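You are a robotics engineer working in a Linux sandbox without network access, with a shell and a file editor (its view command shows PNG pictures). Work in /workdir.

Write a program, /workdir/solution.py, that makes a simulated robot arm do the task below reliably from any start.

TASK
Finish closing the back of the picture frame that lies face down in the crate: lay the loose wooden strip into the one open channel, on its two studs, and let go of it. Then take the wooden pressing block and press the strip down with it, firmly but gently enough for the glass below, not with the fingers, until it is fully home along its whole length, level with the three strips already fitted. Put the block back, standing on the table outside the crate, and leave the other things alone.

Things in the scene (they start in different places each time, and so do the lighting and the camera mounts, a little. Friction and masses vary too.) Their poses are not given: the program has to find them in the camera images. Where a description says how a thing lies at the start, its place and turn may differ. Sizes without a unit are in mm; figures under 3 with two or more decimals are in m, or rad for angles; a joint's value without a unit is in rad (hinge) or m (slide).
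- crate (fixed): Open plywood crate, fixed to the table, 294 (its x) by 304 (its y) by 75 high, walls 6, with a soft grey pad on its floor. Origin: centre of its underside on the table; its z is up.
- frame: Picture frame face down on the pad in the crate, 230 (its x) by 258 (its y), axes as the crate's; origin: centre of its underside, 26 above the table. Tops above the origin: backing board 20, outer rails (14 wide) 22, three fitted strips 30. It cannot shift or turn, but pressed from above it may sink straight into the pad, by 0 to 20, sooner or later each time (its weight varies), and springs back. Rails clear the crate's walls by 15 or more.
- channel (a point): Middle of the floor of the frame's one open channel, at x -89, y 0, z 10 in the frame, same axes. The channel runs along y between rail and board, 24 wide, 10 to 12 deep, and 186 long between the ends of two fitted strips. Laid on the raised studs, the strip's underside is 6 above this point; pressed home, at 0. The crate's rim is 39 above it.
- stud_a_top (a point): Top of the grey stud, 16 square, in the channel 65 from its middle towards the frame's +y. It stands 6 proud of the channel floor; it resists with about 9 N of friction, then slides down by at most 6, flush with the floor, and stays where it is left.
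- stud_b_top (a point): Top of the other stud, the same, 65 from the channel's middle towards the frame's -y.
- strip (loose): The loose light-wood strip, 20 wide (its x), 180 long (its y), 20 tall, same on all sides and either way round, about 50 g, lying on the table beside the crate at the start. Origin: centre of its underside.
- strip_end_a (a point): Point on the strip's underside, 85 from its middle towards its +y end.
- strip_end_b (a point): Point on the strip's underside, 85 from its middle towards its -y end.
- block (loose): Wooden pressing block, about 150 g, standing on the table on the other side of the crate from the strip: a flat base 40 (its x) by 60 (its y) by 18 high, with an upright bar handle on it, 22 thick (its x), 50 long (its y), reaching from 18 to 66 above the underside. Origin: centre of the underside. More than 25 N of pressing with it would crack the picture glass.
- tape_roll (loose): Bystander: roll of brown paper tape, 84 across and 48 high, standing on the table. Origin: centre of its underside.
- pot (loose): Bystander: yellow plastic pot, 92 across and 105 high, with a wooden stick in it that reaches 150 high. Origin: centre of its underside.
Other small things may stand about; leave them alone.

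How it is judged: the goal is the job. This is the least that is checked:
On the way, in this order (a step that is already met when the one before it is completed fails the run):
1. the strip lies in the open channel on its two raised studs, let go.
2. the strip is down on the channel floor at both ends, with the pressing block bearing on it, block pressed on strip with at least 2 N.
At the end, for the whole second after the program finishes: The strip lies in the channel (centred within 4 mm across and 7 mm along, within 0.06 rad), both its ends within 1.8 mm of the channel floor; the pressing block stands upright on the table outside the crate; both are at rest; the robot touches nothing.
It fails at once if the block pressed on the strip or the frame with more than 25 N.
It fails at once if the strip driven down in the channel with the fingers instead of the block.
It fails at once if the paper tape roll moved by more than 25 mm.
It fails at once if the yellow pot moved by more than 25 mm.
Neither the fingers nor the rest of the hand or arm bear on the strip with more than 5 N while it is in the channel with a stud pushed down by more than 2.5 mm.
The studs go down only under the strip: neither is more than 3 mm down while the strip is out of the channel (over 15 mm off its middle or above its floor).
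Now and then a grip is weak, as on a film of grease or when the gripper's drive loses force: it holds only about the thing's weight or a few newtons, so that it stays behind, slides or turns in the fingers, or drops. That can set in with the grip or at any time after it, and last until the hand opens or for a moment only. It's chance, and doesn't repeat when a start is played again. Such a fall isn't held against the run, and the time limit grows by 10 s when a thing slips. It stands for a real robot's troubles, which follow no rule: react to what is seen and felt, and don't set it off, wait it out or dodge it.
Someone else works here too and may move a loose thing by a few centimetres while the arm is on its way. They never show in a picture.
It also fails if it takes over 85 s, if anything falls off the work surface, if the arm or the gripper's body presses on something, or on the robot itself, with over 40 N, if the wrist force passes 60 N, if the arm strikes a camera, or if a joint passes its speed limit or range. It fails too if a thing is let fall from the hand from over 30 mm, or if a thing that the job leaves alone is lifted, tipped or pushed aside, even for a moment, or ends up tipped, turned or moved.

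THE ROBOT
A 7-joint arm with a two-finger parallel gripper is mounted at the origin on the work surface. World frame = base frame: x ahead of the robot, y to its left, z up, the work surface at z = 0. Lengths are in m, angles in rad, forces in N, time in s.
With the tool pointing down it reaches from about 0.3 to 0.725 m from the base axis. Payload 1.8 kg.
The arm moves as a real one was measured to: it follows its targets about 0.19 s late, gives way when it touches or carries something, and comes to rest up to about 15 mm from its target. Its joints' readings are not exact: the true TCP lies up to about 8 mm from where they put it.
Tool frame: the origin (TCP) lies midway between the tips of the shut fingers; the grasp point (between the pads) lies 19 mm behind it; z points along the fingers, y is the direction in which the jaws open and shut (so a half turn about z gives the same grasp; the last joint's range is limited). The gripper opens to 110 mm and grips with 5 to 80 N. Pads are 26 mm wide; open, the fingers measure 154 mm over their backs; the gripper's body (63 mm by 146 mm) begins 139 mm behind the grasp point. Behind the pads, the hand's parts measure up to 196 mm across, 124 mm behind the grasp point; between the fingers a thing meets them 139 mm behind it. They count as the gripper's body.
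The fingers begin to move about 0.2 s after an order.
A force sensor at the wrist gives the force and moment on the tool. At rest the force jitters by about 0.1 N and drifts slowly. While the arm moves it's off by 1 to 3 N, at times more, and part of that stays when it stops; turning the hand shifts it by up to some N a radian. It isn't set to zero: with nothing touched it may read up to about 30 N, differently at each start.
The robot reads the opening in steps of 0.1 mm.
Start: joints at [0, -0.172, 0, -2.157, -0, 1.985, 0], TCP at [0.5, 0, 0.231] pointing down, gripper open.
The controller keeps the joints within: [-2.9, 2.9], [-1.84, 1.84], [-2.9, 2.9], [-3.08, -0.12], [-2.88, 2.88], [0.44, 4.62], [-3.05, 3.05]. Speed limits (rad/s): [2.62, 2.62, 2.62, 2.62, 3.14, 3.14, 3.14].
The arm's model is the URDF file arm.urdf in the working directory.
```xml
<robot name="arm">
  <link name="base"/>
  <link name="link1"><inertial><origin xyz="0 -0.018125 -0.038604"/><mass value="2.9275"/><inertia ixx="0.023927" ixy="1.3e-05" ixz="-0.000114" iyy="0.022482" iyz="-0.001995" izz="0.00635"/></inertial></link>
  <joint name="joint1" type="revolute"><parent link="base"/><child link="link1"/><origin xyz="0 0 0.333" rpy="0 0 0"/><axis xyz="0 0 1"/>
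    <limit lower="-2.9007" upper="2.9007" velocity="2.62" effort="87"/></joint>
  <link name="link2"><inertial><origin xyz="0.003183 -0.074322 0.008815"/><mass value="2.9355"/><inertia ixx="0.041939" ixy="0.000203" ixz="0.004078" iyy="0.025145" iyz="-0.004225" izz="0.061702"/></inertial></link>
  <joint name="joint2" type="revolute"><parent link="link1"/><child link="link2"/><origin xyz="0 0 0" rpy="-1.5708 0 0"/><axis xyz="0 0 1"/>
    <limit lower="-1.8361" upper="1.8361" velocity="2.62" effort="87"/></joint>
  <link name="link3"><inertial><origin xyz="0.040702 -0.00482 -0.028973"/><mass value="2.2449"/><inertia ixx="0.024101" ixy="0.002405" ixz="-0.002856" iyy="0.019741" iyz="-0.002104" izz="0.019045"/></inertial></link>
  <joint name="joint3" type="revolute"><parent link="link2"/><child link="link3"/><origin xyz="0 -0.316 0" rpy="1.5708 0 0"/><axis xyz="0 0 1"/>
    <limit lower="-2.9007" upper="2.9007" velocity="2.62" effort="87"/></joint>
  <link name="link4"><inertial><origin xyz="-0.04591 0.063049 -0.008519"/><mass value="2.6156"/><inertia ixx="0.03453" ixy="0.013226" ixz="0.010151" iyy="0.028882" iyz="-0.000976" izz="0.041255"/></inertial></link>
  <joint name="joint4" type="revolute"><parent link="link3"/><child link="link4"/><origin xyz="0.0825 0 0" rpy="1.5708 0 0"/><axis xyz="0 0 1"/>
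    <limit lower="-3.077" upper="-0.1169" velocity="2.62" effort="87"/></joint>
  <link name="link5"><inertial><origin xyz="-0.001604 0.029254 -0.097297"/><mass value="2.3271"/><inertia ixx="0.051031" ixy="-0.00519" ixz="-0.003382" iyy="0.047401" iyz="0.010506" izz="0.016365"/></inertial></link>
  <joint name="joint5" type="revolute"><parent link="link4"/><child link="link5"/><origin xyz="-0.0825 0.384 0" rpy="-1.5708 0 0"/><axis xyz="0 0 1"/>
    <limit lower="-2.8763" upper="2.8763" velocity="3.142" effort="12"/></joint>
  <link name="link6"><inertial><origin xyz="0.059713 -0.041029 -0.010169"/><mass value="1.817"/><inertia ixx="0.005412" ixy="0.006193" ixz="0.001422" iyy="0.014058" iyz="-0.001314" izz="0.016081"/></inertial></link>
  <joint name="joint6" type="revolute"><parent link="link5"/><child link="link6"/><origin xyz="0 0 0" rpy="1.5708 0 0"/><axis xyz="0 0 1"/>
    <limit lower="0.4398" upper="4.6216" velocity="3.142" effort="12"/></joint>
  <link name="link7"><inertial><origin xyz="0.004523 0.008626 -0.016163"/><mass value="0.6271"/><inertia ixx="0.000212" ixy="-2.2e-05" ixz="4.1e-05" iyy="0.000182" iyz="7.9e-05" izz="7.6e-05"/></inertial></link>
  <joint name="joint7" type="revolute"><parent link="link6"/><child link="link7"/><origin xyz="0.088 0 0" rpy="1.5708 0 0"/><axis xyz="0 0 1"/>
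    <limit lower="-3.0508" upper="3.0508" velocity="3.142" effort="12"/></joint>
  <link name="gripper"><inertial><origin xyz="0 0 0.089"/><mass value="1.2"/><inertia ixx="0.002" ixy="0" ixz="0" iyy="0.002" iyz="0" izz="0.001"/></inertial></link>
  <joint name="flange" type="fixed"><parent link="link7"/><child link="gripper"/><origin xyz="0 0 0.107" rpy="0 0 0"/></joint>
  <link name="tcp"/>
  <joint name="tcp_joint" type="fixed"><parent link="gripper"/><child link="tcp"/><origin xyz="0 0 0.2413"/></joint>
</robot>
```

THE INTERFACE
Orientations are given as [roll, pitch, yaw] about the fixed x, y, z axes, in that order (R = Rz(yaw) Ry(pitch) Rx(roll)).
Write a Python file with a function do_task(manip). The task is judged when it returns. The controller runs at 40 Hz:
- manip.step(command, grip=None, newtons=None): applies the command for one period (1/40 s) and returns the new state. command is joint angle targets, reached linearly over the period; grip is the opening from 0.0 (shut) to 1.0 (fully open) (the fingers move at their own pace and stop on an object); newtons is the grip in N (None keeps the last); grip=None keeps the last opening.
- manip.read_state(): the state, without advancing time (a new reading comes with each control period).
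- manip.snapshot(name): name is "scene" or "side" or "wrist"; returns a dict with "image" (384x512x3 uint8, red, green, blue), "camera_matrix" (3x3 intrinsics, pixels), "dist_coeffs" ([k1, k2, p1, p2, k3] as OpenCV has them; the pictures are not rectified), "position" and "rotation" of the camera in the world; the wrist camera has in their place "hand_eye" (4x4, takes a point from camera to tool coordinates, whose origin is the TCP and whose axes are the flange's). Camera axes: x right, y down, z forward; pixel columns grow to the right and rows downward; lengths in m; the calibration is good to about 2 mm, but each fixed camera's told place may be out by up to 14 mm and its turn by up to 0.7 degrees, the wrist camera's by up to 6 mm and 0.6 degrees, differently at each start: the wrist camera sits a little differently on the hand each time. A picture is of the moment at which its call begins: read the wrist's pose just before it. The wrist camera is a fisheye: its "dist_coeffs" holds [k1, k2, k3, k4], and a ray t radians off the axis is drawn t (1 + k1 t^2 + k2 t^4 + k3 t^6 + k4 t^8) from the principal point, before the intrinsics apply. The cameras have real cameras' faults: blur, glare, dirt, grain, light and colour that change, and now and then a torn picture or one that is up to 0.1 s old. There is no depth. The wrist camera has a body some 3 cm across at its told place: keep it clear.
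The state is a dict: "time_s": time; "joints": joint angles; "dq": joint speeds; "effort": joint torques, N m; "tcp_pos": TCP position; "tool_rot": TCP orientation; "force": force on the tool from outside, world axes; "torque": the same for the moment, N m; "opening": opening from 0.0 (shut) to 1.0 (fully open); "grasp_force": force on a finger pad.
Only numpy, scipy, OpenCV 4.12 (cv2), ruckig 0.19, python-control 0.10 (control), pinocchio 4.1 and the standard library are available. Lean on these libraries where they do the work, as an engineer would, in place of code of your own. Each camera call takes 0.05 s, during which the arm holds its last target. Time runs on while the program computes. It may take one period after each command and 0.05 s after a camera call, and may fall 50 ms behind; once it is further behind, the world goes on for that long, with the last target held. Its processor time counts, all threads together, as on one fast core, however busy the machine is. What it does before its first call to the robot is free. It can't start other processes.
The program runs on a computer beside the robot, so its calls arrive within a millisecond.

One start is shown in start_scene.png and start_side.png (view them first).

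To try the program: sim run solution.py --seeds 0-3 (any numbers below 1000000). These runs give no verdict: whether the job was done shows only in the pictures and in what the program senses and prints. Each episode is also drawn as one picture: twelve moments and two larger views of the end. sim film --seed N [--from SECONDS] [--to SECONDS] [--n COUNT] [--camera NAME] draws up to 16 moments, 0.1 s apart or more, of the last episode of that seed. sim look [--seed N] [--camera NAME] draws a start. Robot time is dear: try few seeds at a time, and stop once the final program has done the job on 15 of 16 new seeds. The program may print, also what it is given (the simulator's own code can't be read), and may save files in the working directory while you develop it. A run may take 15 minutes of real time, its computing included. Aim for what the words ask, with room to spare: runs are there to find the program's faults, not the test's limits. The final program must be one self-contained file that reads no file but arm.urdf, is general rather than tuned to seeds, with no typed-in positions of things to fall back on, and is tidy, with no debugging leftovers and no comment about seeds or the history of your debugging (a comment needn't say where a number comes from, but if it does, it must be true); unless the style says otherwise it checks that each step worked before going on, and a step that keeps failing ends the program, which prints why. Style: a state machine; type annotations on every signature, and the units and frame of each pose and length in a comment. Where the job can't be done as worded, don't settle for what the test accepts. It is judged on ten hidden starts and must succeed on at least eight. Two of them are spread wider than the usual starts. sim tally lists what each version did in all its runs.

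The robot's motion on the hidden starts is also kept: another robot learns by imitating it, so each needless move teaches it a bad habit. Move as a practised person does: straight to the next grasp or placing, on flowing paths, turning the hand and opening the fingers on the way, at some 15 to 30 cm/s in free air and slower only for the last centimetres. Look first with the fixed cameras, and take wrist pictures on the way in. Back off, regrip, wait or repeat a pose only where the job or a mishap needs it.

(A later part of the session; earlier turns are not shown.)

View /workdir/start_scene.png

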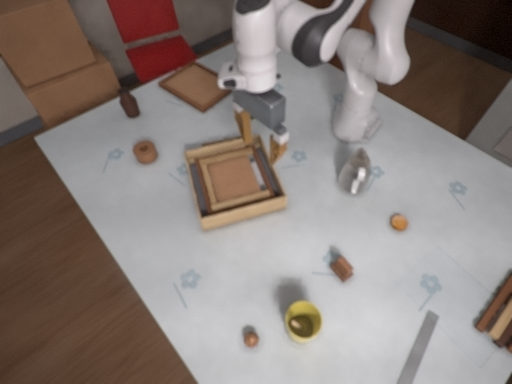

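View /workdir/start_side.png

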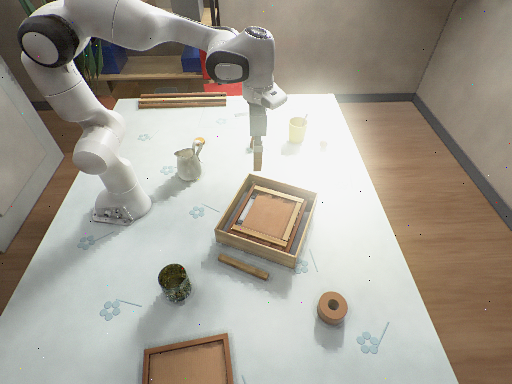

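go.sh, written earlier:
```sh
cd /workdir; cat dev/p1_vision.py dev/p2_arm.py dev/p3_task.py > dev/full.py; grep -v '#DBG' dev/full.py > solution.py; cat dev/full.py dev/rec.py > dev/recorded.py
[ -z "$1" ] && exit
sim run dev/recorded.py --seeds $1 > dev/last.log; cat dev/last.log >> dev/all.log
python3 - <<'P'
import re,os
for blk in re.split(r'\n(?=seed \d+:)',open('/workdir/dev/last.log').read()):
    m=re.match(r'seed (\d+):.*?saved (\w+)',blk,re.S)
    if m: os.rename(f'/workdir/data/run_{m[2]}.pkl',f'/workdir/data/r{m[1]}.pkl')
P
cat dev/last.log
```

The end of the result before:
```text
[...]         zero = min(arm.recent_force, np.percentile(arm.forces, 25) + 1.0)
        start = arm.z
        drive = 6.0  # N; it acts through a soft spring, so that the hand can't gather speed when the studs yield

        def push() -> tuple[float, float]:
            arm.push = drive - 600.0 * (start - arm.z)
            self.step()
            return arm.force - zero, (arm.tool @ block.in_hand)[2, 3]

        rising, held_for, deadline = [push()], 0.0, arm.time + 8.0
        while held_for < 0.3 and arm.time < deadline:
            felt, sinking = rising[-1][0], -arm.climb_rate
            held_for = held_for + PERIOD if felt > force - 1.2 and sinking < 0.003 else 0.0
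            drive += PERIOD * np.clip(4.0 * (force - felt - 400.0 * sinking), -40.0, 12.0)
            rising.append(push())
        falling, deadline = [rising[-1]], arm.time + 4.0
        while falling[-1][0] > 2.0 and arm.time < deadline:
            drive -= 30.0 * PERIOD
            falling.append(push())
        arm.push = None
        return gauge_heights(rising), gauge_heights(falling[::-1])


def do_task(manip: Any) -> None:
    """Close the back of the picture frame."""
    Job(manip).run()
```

```bash
cd /workdir && md5sum solution.py && sim run solution.py --seeds 100-103 2>&1 | tee -a dev/final.log
```

```text
d7bb51a6f712166c4f486302cce5fe8b  solution.py
seed 100: ran (27.08 s, 0.66 s of it while the program computed)
  peaks (forces smoothed over 0.04 s; joint_speed as a share of its limit): {'wrist_N': 20.38, 'joint_speed': 0.49}
  printed:
    The block went down 8.6 mm with the strip.
    Done: the strip is home and the block is back on the table.
seed 101: ran (25.56 s, 0.78 s of it while the program computed)
  peaks (forces smoothed over 0.04 s; joint_speed as a share of its limit): {'wrist_N': 19.46, 'joint_speed': 0.44}
  printed:
    The block went down 6.8 mm with the strip.
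    Done: the strip is home and the block is back on the table.
seed 102: ran (27.32 s, 0.49 s of it while the program computed)
  peaks (forces smoothed over 0.04 s; joint_speed as a share of its limit): {'wrist_N': 18.9, 'joint_speed': 0.57}; upsets: ['strip was moved 26 mm at 1.7 s']
  printed:
    The block went down 7.9 mm with the strip.
    Done: the strip is home and the block is back on the table.
seed 103: ran (24.47 s, 0.62 s of it while the program computed)
  peaks (forces smoothed over 0.04 s; joint_speed as a share of its limit): {'wrist_N': 17.78, 'joint_speed': 0.61}; upsets: ['strip was moved 18 mm at 1.4 s']
  printed:
    The block went down 6.0 mm with the strip.
    Done: the strip is home and the block is back on the table.
seed 100 drawn, picture: /workdir/pics/film_62_100.png
seed 101 drawn, picture: /workdir/pics/film_62_101.png
seed 102 drawn, picture: /workdir/pics/film_62_102.png
seed 103 drawn, picture: /workdir/pics/film_62_103.png
4 run
```

View /workdir/pics/film_62_100.png

View /workdir/pics/film_62_102.png

```bash
cd /workdir && cat dev/rec.py dev/plot.py dev/go.sh; grep -E 'seed [0-9]+: ran|went down' dev/all.log all.log 2>/dev/null | tail -80; ls data
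```

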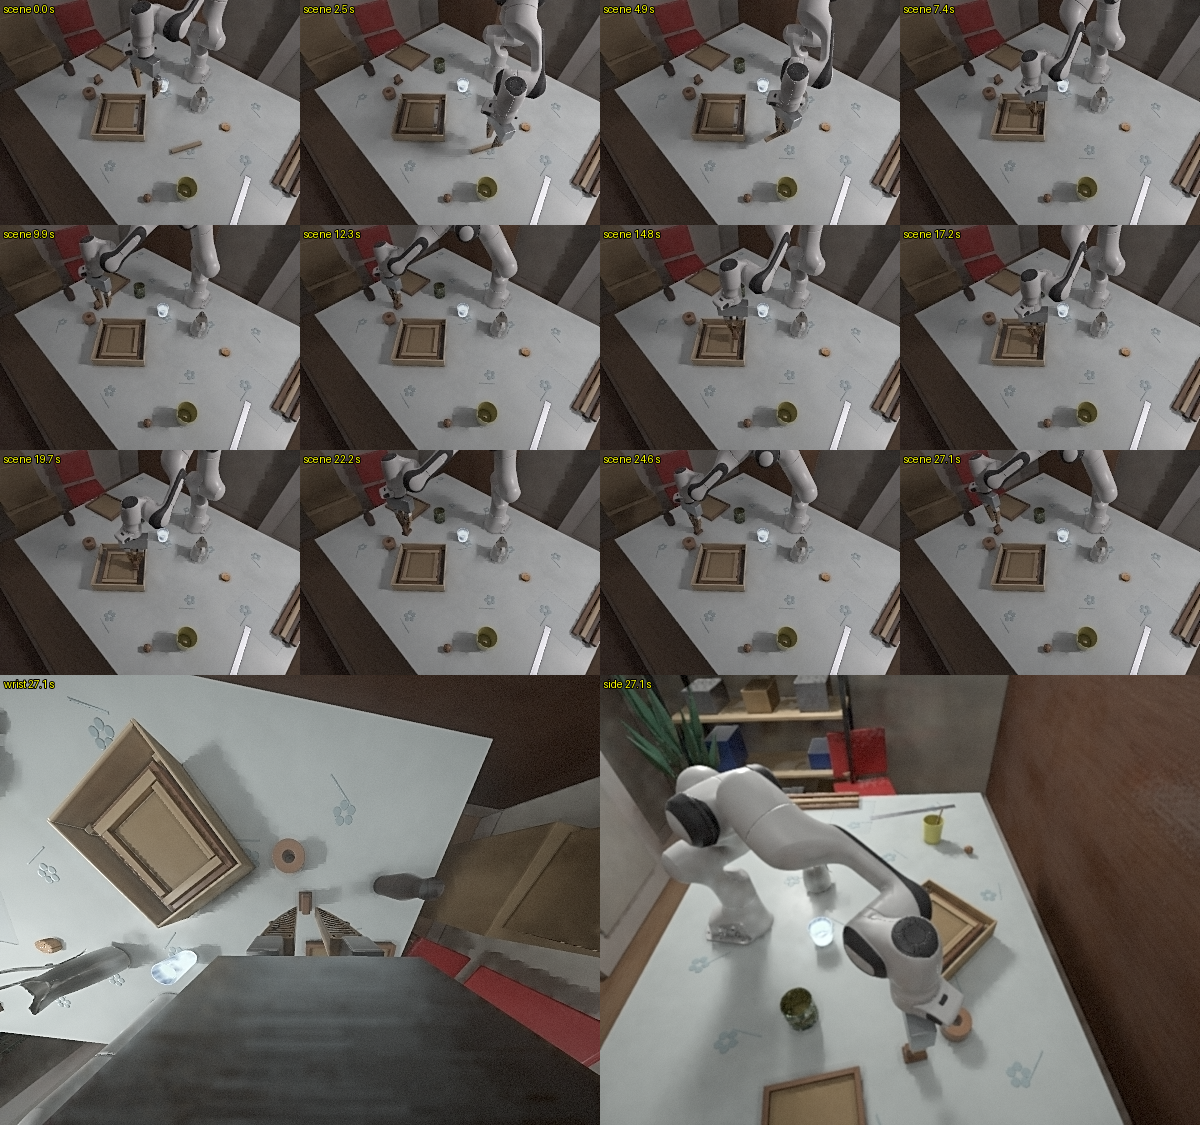

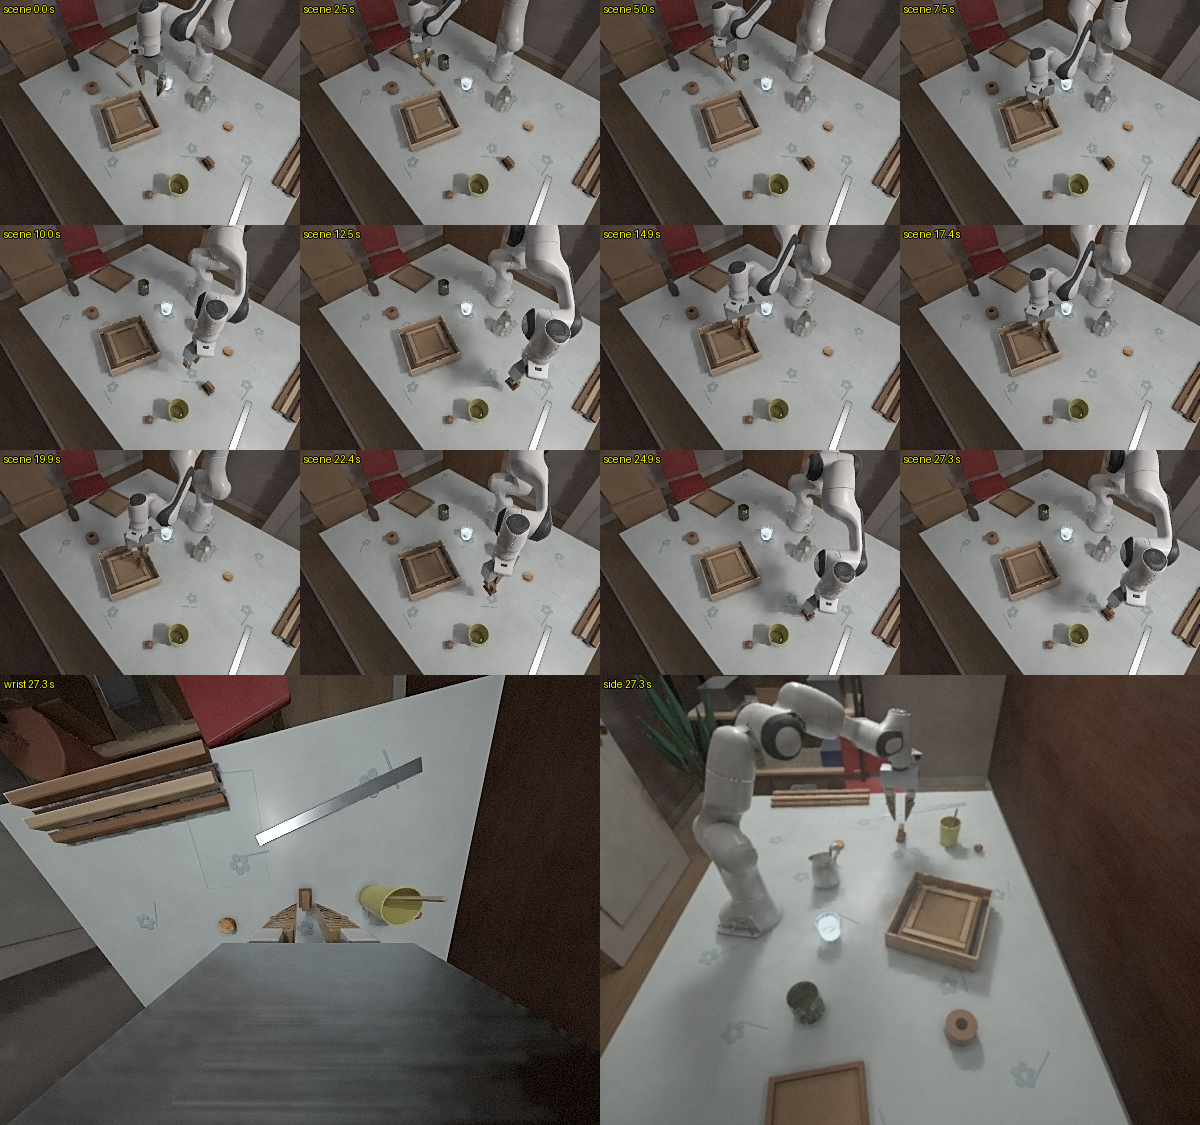

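```text


_real_do_task = do_task
def do_task(manip):
    import pickle, hashlib
    jobs=[];init=Job.__init__
    def keep(s,m):jobs.append(s);init(s,m)
    Job.__init__=keep
    class P:
        t0=None
        log=[];shots=[];calls=[]
        def step(s,c,g=None,n=None):
            J=jobs[0]
            if INJECT and J.held:
                A=J.arm;d=np.linalg.norm((A.tool-J.channel)[:2,3])
                if s.t0 is None and eval(INJECT):s.t0=A.time;print('INJECT',A.time)
                if s.t0 and A.time<s.t0+(.45 if "pressed" in INJECT else .15):g=(J.held.width+.002)/.11
            r=manip.step(c,g,n);s.log.append((np.array(c),g,r));s.last=r;s.calls.append(r);return r
        def read_state(s):
            s.last=manip.read_state();s.calls.append(s.last);return s.last
        def snapshot(s,n):
            r=manip.snapshot(n);s.shots.append((n,s.last,r));s.calls.append(r);return r
    p=P()
    try:_real_do_task(p)
    finally:
        h=hashlib.md5(repr(p.calls[0]['force']).encode()).hexdigest()[:6]
        pickle.dump((p.log,p.shots,p.calls),open(f'/workdir/data/run_{h}.pkl','wb'));print('saved',h)
import os
if os.path.exists('/workdir/dev/FAULTS'):
    _mg=Job.measure_grip;_pr=Job.press;_n=[]
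    def mg(s,t,c):
        _mg(s,t,c)
        if t is s.strip and not _n:t.in_hand=t.in_hand@make_pose([0,.005,0]);_n.append(1)
    def pr(s,a,f):
        _n.append(1);return _pr(s,a,15. if len(_n)==2 else f)
    Job.measure_grip=mg;Job.press=pr
import pickle,sys,numpy as np,matplotlib.pyplot as plt
ss=sys.argv[1:];f,A=plt.subplots(5,len(ss),figsize=(18,14),squeeze=False)
for a,s in zip(A.T,ss):
    log,shots,_=pickle.load(open(f'/workdir/data/r{s}.pkl','rb'));g=lambda k:np.array([r[k] for c,_,r in log]);t=g('time_s');p=g('tcp_pos');F=g('force')-g('force')[:4].mean(0)
    a[0].plot(t,p[:,2]*1e3);a[0].set_title(s);a[1].plot(t[1:],np.diff(p,axis=0)/np.diff(t)[:,None]);a[2].plot(t,F);a[3].plot(t,g('opening')*110);a[3].plot(t,g('grasp_force'));a[3].plot(t[1:],np.diff(t)*200,'k.',ms=2)
    k=np.where(F[:,2]>6)[0]
    if len(k):k=slice(k[0]-25,k[-1]+20);a[4].plot(p[k,2]*1e3,F[k,2],'.-')
    for x in a:x.grid()
plt.tight_layout();plt.savefig('/workdir/pics/a.png')
cd /workdir; cat dev/p1_vision.py dev/p2_arm.py dev/p3_task.py > dev/full.py; grep -v '#DBG' dev/full.py > solution.py; cat dev/full.py dev/rec.py > dev/recorded.py; echo "INJECT=\"$2\"" >> dev/recorded.py
[ -z "$1" ] && exit
sim run dev/recorded.py --seeds $1 > dev/last.log; cat dev/last.log >> dev/all.log
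python3 - <<'P'
import re,os
for blk in re.split(r'\n(?=seed \d+:)',open('/workdir/dev/last.log').read()):
    m=re.match(r'seed (\d+):.*?saved (\w+)',blk,re.S)
    if m: os.rename(f'/workdir/data/run_{m[2]}.pkl',f'/workdir/data/r{m[1]}.pkl')
P
cat dev/last.log
dev/all.log:seed 3: ran (24.97 s, 0.62 s of it while the program computed)
dev/all.log:seed 0: ran (23.12 s, 0.55 s of it while the program computed)
dev/all.log:seed 1: ran (26.97 s, 0.72 s of it while the program computed)
dev/all.log:seed 2: ran (26.82 s, 0.49 s of it while the program computed)
dev/all.log:seed 4: ran (26.42 s, 0.59 s of it while the program computed)
dev/all.log:    The block went down 5.1 mm with the strip.
dev/all.log:seed 5: ran (27.75 s, 0.5 s of it while the program computed)
dev/all.log:    The block went down 5.4 mm with the strip.
dev/all.log:seed 6: ran (27.72 s, 0.53 s of it while the program computed)
dev/all.log:    The block went down 5.8 mm with the strip.
dev/all.log:seed 7: ran (26.28 s, 0.31 s of it while the program computed)
dev/all.log:    The block went down 5.7 mm with the strip.
dev/all.log:seed 8: ran (26.92 s, 0.42 s of it while the program computed)
dev/all.log:    The block went down 15.1 mm with the strip.
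dev/all.log:seed 9: ran (28.17 s, 0.29 s of it while the program computed)
dev/all.log:    The block went down 6.1 mm with the strip.
dev/all.log:seed 10: ran (24.17 s, 0.55 s of it while the program computed)
dev/all.log:    The block went down 5.9 mm with the strip.
dev/all.log:seed 11: ran (26.72 s, 0.45 s of it while the program computed)
dev/all.log:    The block went down 8.3 mm with the strip.
dev/all.log:    The block went down 6.0 mm with the strip.
dev/all.log:seed 14: ran (28.52 s, 0.92 s of it while the program computed)
dev/all.log:    The block went down 6.1 mm with the strip.
dev/all.log:seed 15: ran (24.64 s, 0.62 s of it while the program computed)
dev/all.log:    The block went down 5.9 mm with the strip.
dev/all.log:seed 16: ran (3.19 s, 0.39 s of it while the program computed)
dev/all.log:seed 17: ran (26.37 s, 0.78 s of it while the program computed)
dev/all.log:    The block went down 6.1 mm with the strip.
dev/all.log:seed 12: ran (29.44 s, 0.52 s of it while the program computed)
dev/all.log:    The block went down 5.0 mm with the strip.
dev/all.log:seed 13: ran (23.87 s, 0.42 s of it while the program computed)
dev/all.log:    The block went down 6.0 mm with the strip.
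dev/all.log:seed 16: ran (27.97 s, 0.59 s of it while the program computed)
dev/all.log:    The block went down 8.6 mm with the strip.
dev/all.log:seed 17: ran (26.55 s, 1.05 s of it while the program computed)
dev/all.log:    The block went down 5.6 mm with the strip.
dev/all.log:seed 18: ran (29.89 s, 0.72 s of it while the program computed)
dev/all.log:    The block went down 5.5 mm with the strip.
dev/all.log:seed 19: ran (23.93 s, 0.48 s of it while the program computed)
dev/all.log:    The block went down 6.0 mm with the strip.
dev/all.log:seed 20: ran (32.62 s, 1.09 s of it while the program computed)
dev/all.log:    The block went down 6.0 mm with the strip.
dev/all.log:seed 21: ran (41.78 s, 2.16 s of it while the program computed)
dev/all.log:    The block went down 6.1 mm with the strip.
dev/all.log:seed 22: ran (28.62 s, 0.52 s of it while the program computed)
dev/all.log:    The block went down 6.4 mm with the strip.
dev/all.log:seed 23: ran (30.92 s, 1.55 s of it while the program computed)
dev/all.log:    The block went down 6.2 mm with the strip.
dev/all.log:seed 24: ran (31.49 s, 1.09 s of it while the program computed)
dev/all.log:    The block went down 5.6 mm with the strip.
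dev/all.log:seed 25: ran (27.58 s, 1.68 s of it while the program computed)
dev/all.log:seed 26: ran (30.42 s, 1.02 s of it while the program computed)
dev/all.log:    The block went down 4.8 mm with the strip.
dev/all.log:seed 22: ran (25.91 s, 0.53 s of it while the program computed)
dev/all.log:    The block went down 5.8 mm with the strip.
dev/all.log:seed 27: ran (41.94 s, 0.44 s of it while the program computed)
dev/all.log:    The block went down 5.8 mm with the strip.
cases1.pkl
fits.pkl
ident.pkl
r0.pkl
r1.pkl
r10.pkl
r11.pkl
r12.pkl
r13.pkl
r14.pkl
r15.pkl
r16.pkl
r17.pkl
r18.pkl
r19.pkl
r2.pkl
r20.pkl
r21.pkl
r22.pkl
r23.pkl
r24.pkl
r25.pkl
r26.pkl
r27.pkl
r3.pkl
r4.pkl
r5.pkl
r6.pkl
r7.pkl
r8.pkl
r9.pkl
s0.pkl
s1.pkl
s10.pkl
s11.pkl
s12.pkl
s13.pkl
s14.pkl
s15.pkl
s16.pkl
s17.pkl
s18.pkl
s19.pkl
s2.pkl
s20.pkl
s21.pkl
s22.pkl
s23.pkl
s3.pkl
s4.pkl
s5.pkl
s6.pkl
s7.pkl
s8.pkl
s9.pkl
```

```bash
cd /workdir && python3 dev/plot.py 11 16 26 12
```

View /workdir/pics/a.png

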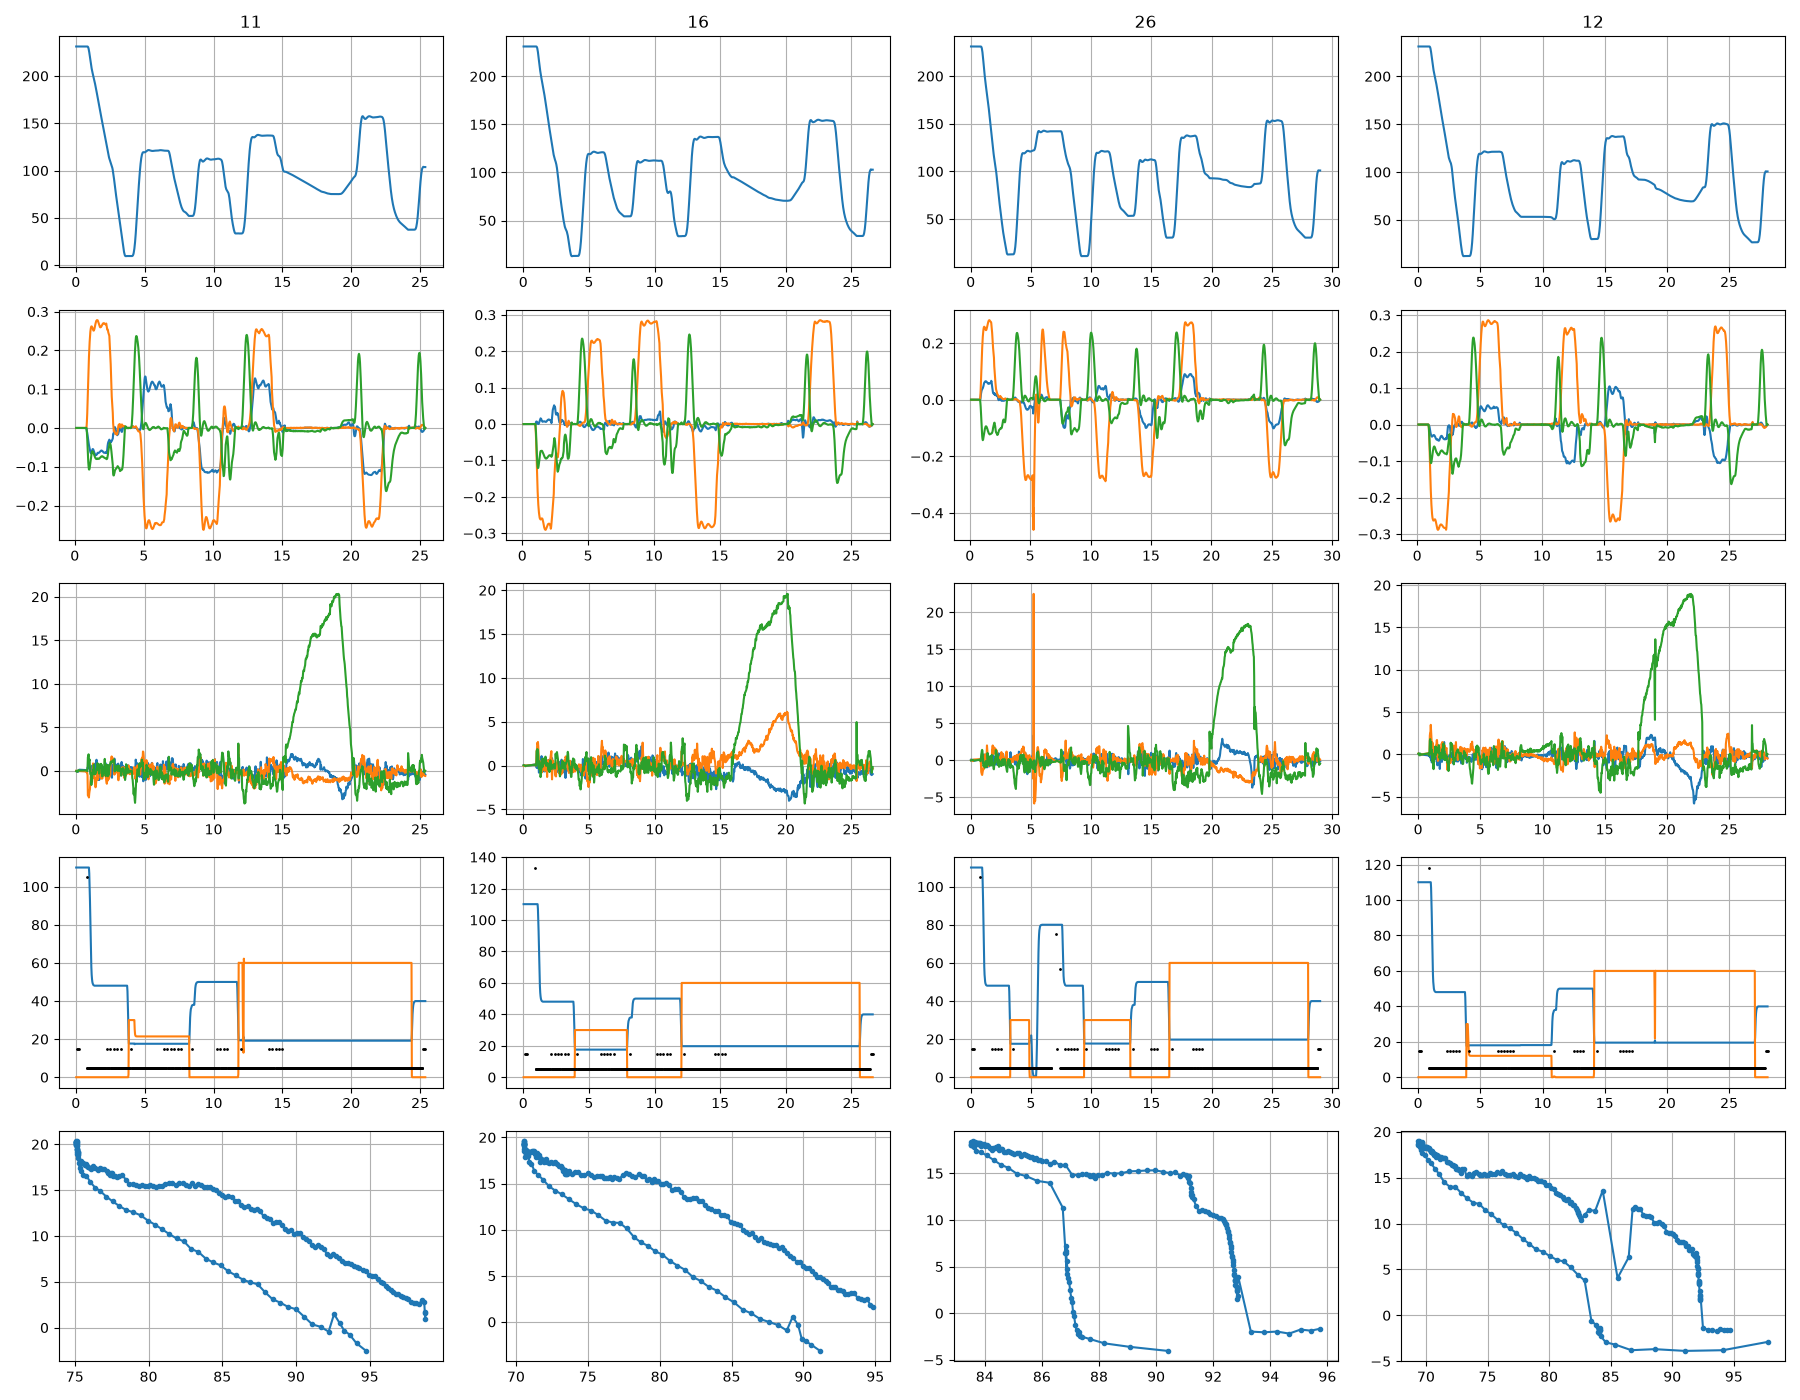

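```bash
cd /workdir && sim run solution.py --seeds 104-109 2>&1 | tee -a dev/final.log
```

```text
seed 104: ran (26.66 s, 0.43 s of it while the program computed)
  peaks (forces smoothed over 0.04 s; joint_speed as a share of its limit): {'wrist_N': 18.37, 'joint_speed': 0.28}
  printed:
    The block went down 6.2 mm with the strip.
    Done: the strip is home and the block is back on the table.
seed 105: ran (26.1 s, 0.7 s of it while the program computed)
  peaks (forces smoothed over 0.04 s; joint_speed as a share of its limit): {'wrist_N': 18.66, 'joint_speed': 0.4}; upsets: ['strip was moved 29 mm at 2.1 s']
  printed:
    The block went down 5.9 mm with the strip.
    Done: the strip is home and the block is back on the table.
seed 106: ran (24.52 s, 0.72 s of it while the program computed)
  peaks (forces smoothed over 0.04 s; joint_speed as a share of its limit): {'wrist_N': 19.98, 'joint_speed': 0.38}
  printed:
    The block went down 6.1 mm with the strip.
    Done: the strip is home and the block is back on the table.
seed 107: ran (25.32 s, 0.62 s of it while the program computed)
  peaks (forces smoothed over 0.04 s; joint_speed as a share of its limit): {'wrist_N': 18.77, 'joint_speed': 0.6}
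  printed:
    The block went down 5.7 mm with the strip.
    Done: the strip is home and the block is back on the table.
seed 108: ran (25.42 s, 0.67 s of it while the program computed)
  peaks (forces smoothed over 0.04 s; joint_speed as a share of its limit): {'wrist_N': 19.3, 'joint_speed': 0.48}; upsets: ['strip was moved 27 mm at 1.5 s']
  printed:
    The block went down 5.5 mm with the strip.
    Done: the strip is home and the block is back on the table.
seed 109: ran (26.05 s, 0.47 s of it while the program computed)
  peaks (forces smoothed over 0.04 s; joint_speed as a share of its limit): {'wrist_N': 18.72, 'joint_speed': 0.49}
  printed:
    The block went down 6.0 mm with the strip.
    Done: the strip is home and the block is back on the table.
seed 104 drawn, picture: /workdir/pics/film_68_104.png
seed 105 drawn, picture: /workdir/pics/film_68_105.png
seed 106 drawn, picture: /workdir/pics/film_68_106.png
seed 107 drawn, picture: /workdir/pics/film_68_107.png
seed 108 drawn, picture: /workdir/pics/film_68_108.png
seed 109 drawn, picture: /workdir/pics/film_68_109.png
6 run
```

```bash
cd /workdir && sim run solution.py --seeds 110-115 2>&1 | tee -a dev/final.log
```

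```text
seed 110: ran (27.22 s, 0.53 s of it while the program computed)
  peaks (forces smoothed over 0.04 s; joint_speed as a share of its limit): {'wrist_N': 19.33, 'joint_speed': 0.51}
  printed:
    The block went down 7.5 mm with the strip.
    Done: the strip is home and the block is back on the table.
seed 111: ran (27.81 s, 0.53 s of it while the program computed)
  peaks (forces smoothed over 0.04 s; joint_speed as a share of its limit): {'wrist_N': 18.54, 'joint_speed': 0.32}
  printed:
    The block went down 7.9 mm with the strip.
    Done: the strip is home and the block is back on the table.
seed 112: ran (25.71 s, 0.58 s of it while the program computed)
  peaks (forces smoothed over 0.04 s; joint_speed as a share of its limit): {'wrist_N': 19.47, 'joint_speed': 0.22}
  printed:
    The block went down 5.8 mm with the strip.
    Done: the strip is home and the block is back on the table.
seed 113: ran (26.11 s, 0.48 s of it while the program computed)
  peaks (forces smoothed over 0.04 s; joint_speed as a share of its limit): {'wrist_N': 18.41, 'joint_speed': 0.58}
  printed:
    The block went down 7.5 mm with the strip.
    Done: the strip is home and the block is back on the table.
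seed 114: ran (25.42 s, 0.62 s of it while the program computed)
  peaks (forces smoothed over 0.04 s; joint_speed as a share of its limit): {'wrist_N': 18.8, 'joint_speed': 0.62}
  printed:
    The block went down 5.9 mm with the strip.
    Done: the strip is home and the block is back on the table.
seed 115: ran (27.39 s, 0.44 s of it while the program computed)
  peaks (forces smoothed over 0.04 s; joint_speed as a share of its limit): {'wrist_N': 18.25, 'joint_speed': 0.62}
  printed:
    4.0 s, LAY_STRIP: the strip slipped from the fingers
    The block went down 5.9 mm with the strip.
    Done: the strip is home and the block is back on the table.
seed 110 drawn, picture: /workdir/pics/film_74_110.png
seed 111 drawn, picture: /workdir/pics/film_74_111.png
seed 112 drawn, picture: /workdir/pics/film_74_112.png
seed 113 drawn, picture: /workdir/pics/film_74_113.png
seed 114 drawn, picture: /workdir/pics/film_74_114.png
seed 115 drawn, picture: /workdir/pics/film_74_115.png
6 run
```

```bash
cd /workdir && sim tally | tail -4; md5sum solution.py; python3 - <<'P'
import cv2,glob,numpy as np,ast
for k,rng in enumerate((range(100,108),range(108,116))):
    T=[]
    for s in rng:
        im=cv2.imread(glob.glob(f'pics/film_*_{s}.png')[0])[675:]
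        im=cv2.resize(im,None,fx=.83,fy=.83,interpolation=cv2.INTER_AREA)
        cv2.putText(im,str(s),(10,355),0,1,(0,255,255),2);T.append(im)
    cv2.imwrite(f'pics/ends{k}.png',np.vstack([np.hstack(T[i:i+2]) for i in range(0,8,2)]))
t=ast.parse(open('solution.py').read())
print([f.name for f in ast.walk(t) if isinstance(f,ast.FunctionDef) and (f.returns is None or any(a.annotation is None and a.arg!='self' for a in f.args.args))])
P
```

View /workdir/pics/ends0.png

View /workdir/pics/ends1.png

```text
version 15, dev/recorded.py: 1 runs, on seeds 26; peak wrist force 19 N, highest fall 15 mm, largest shift of a thing to be left alone 0 mm
version 16, dev/recorded.py: 1 runs, on seeds 22; peak wrist force 19 N, highest fall 0 mm, largest shift of a thing to be left alone 0 mm
version 17, dev/recorded.py: 1 runs, on seeds 27; peak wrist force 19 N, highest fall 0 mm, largest shift of a thing to be left alone 0 mm
version 18, solution.py as it stands: 16 runs, on seeds 100-115; peak wrist force 20 N, highest fall 0 mm, largest shift of a thing to be left alone 0 mm
d7bb51a6f712166c4f486302cce5fe8b  solution.py
[]
```

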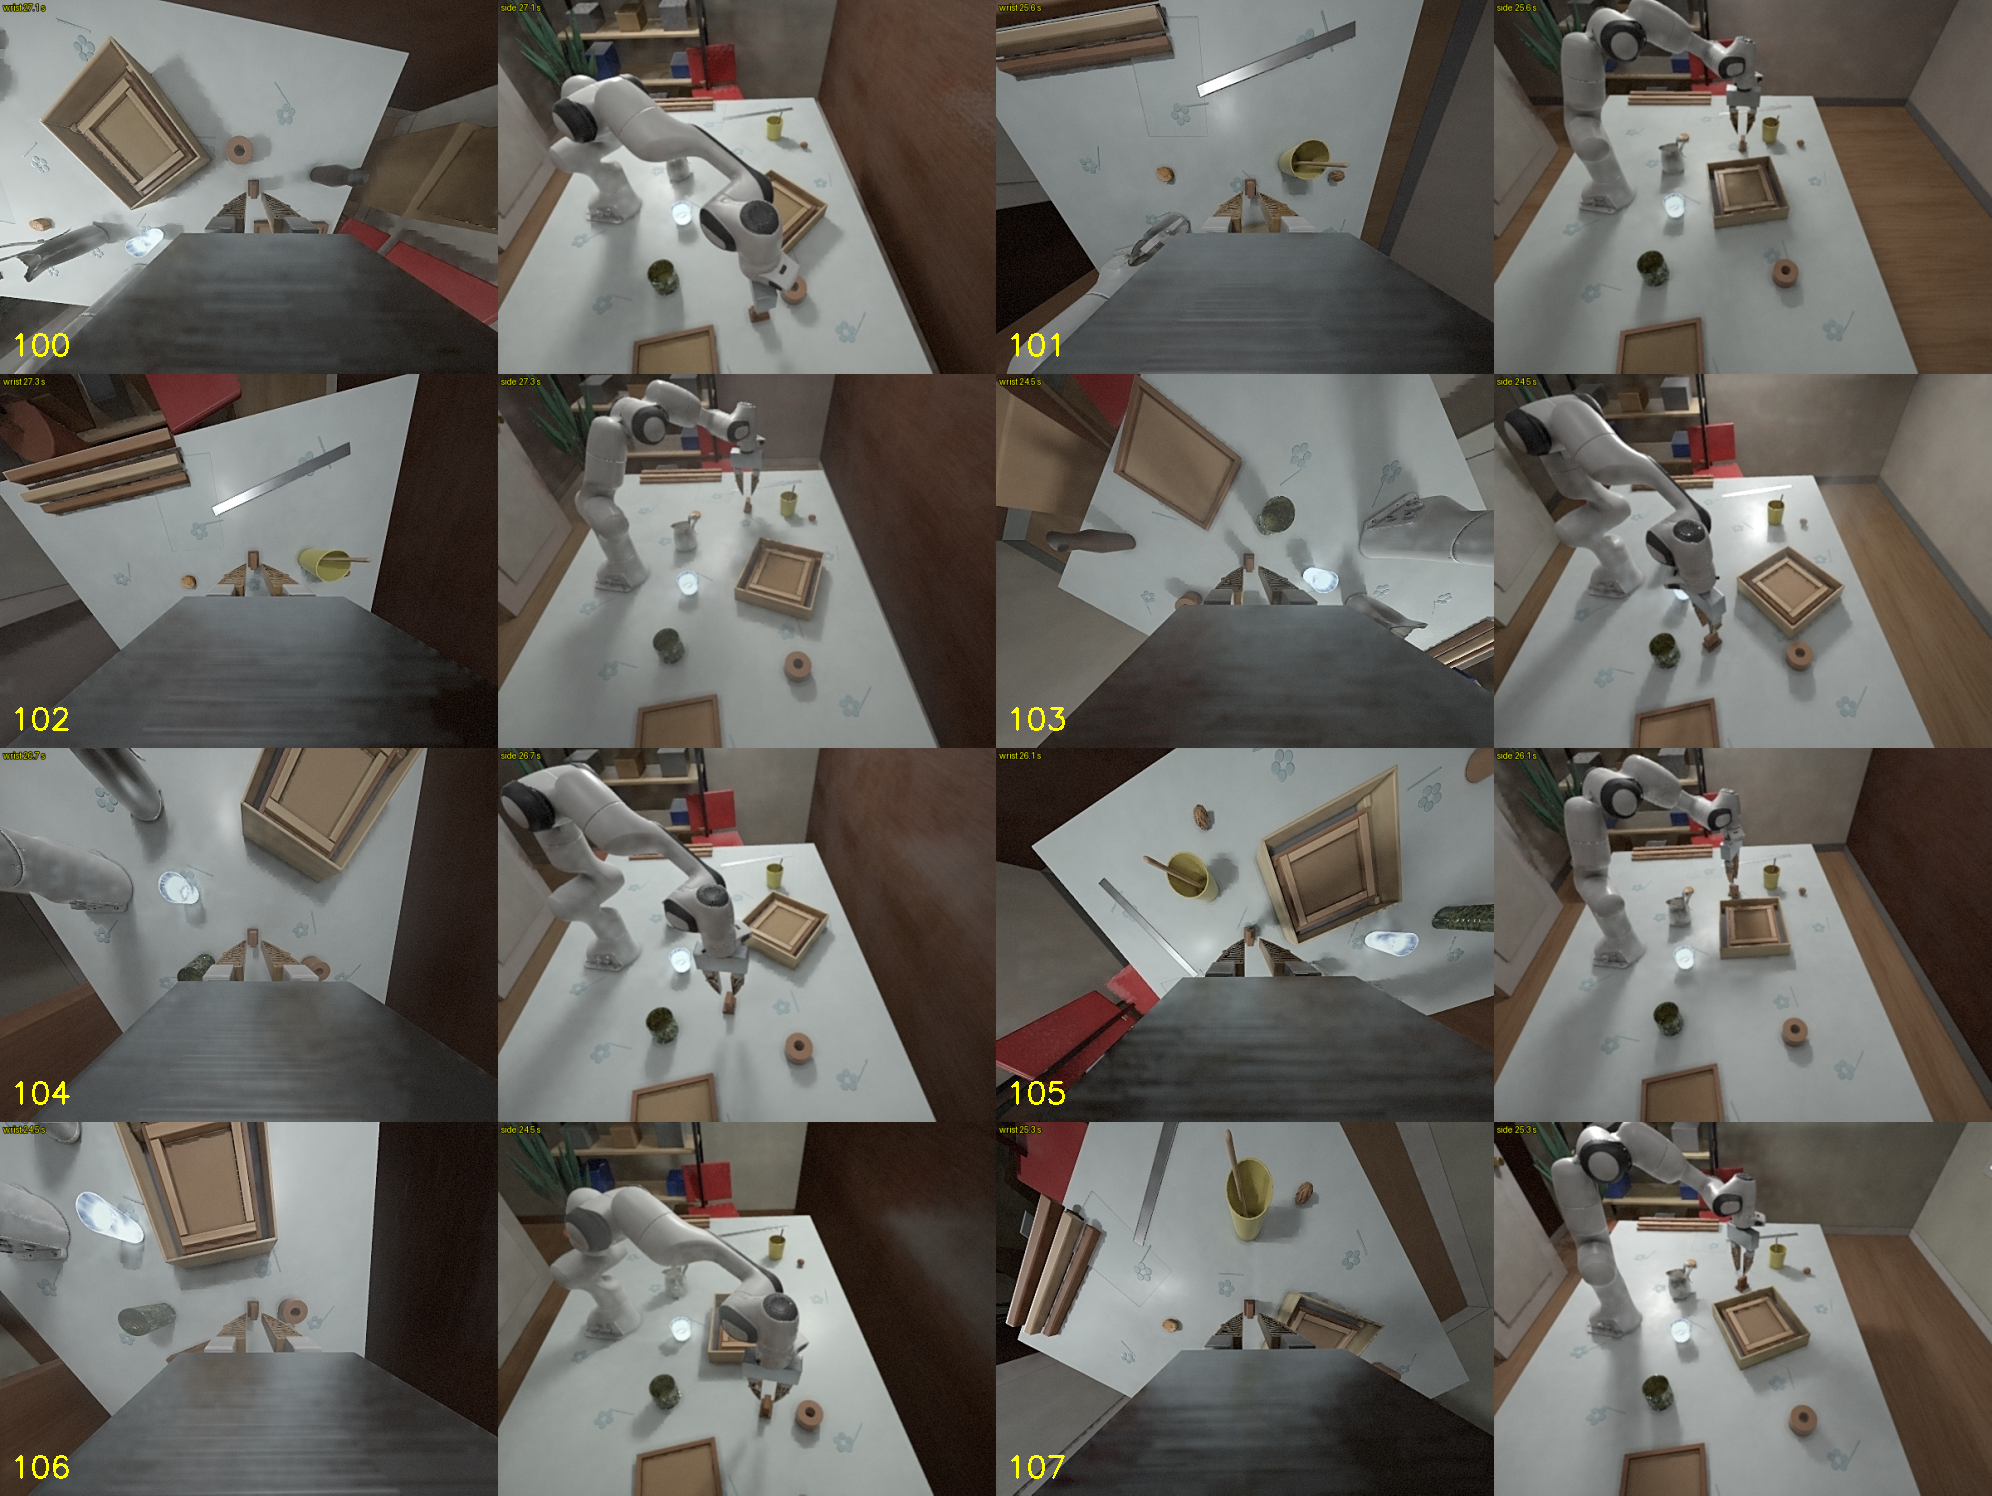

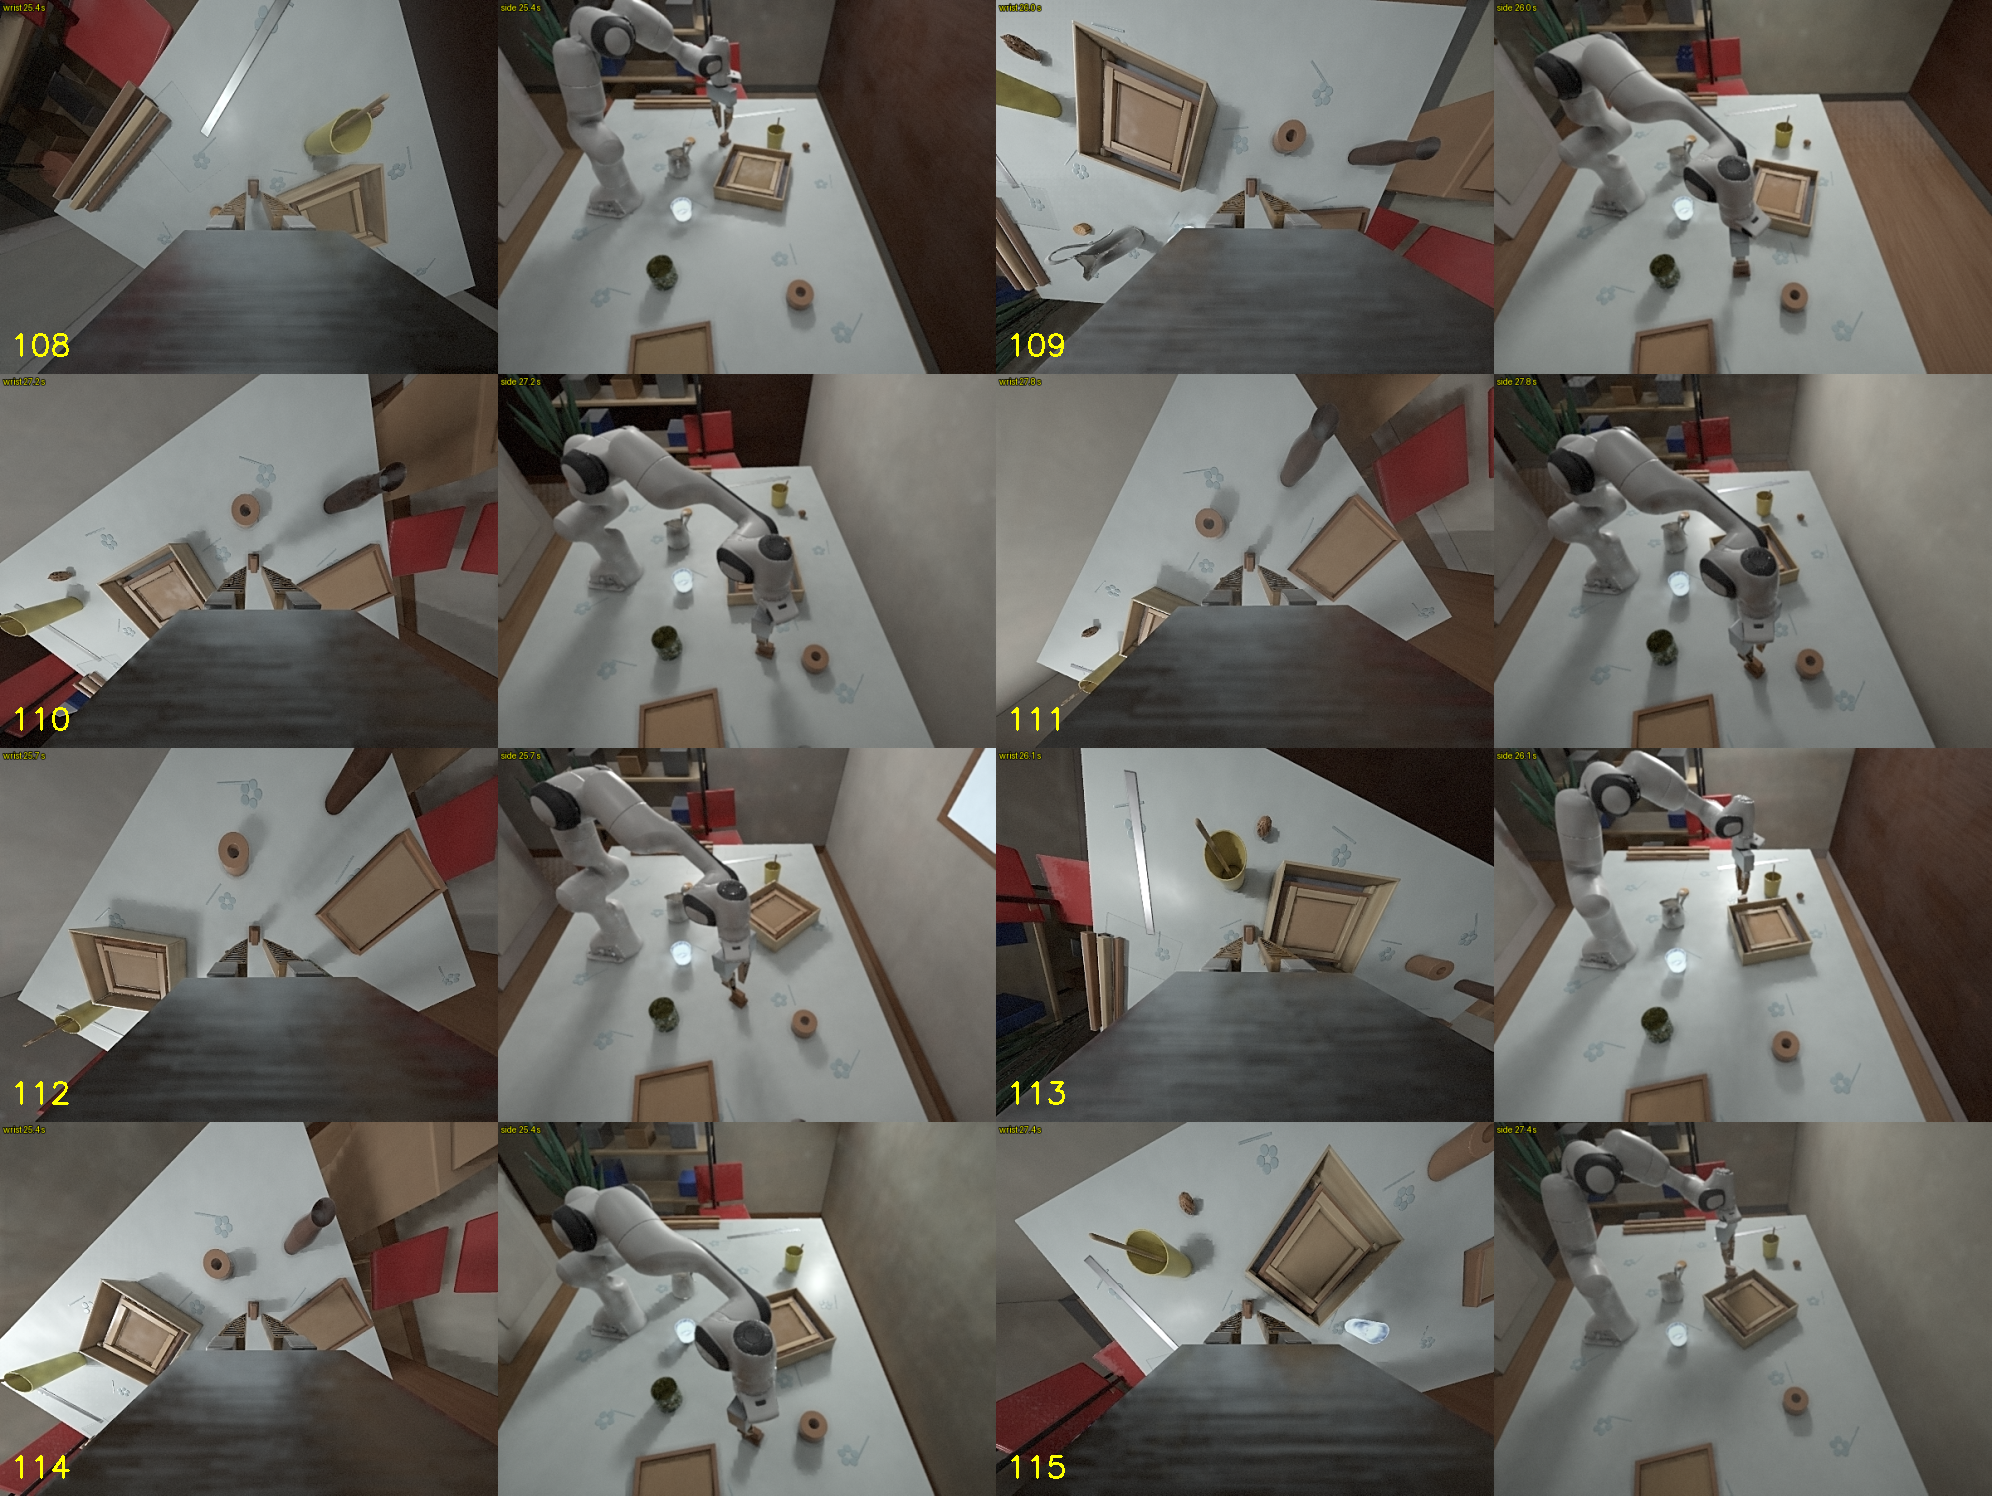

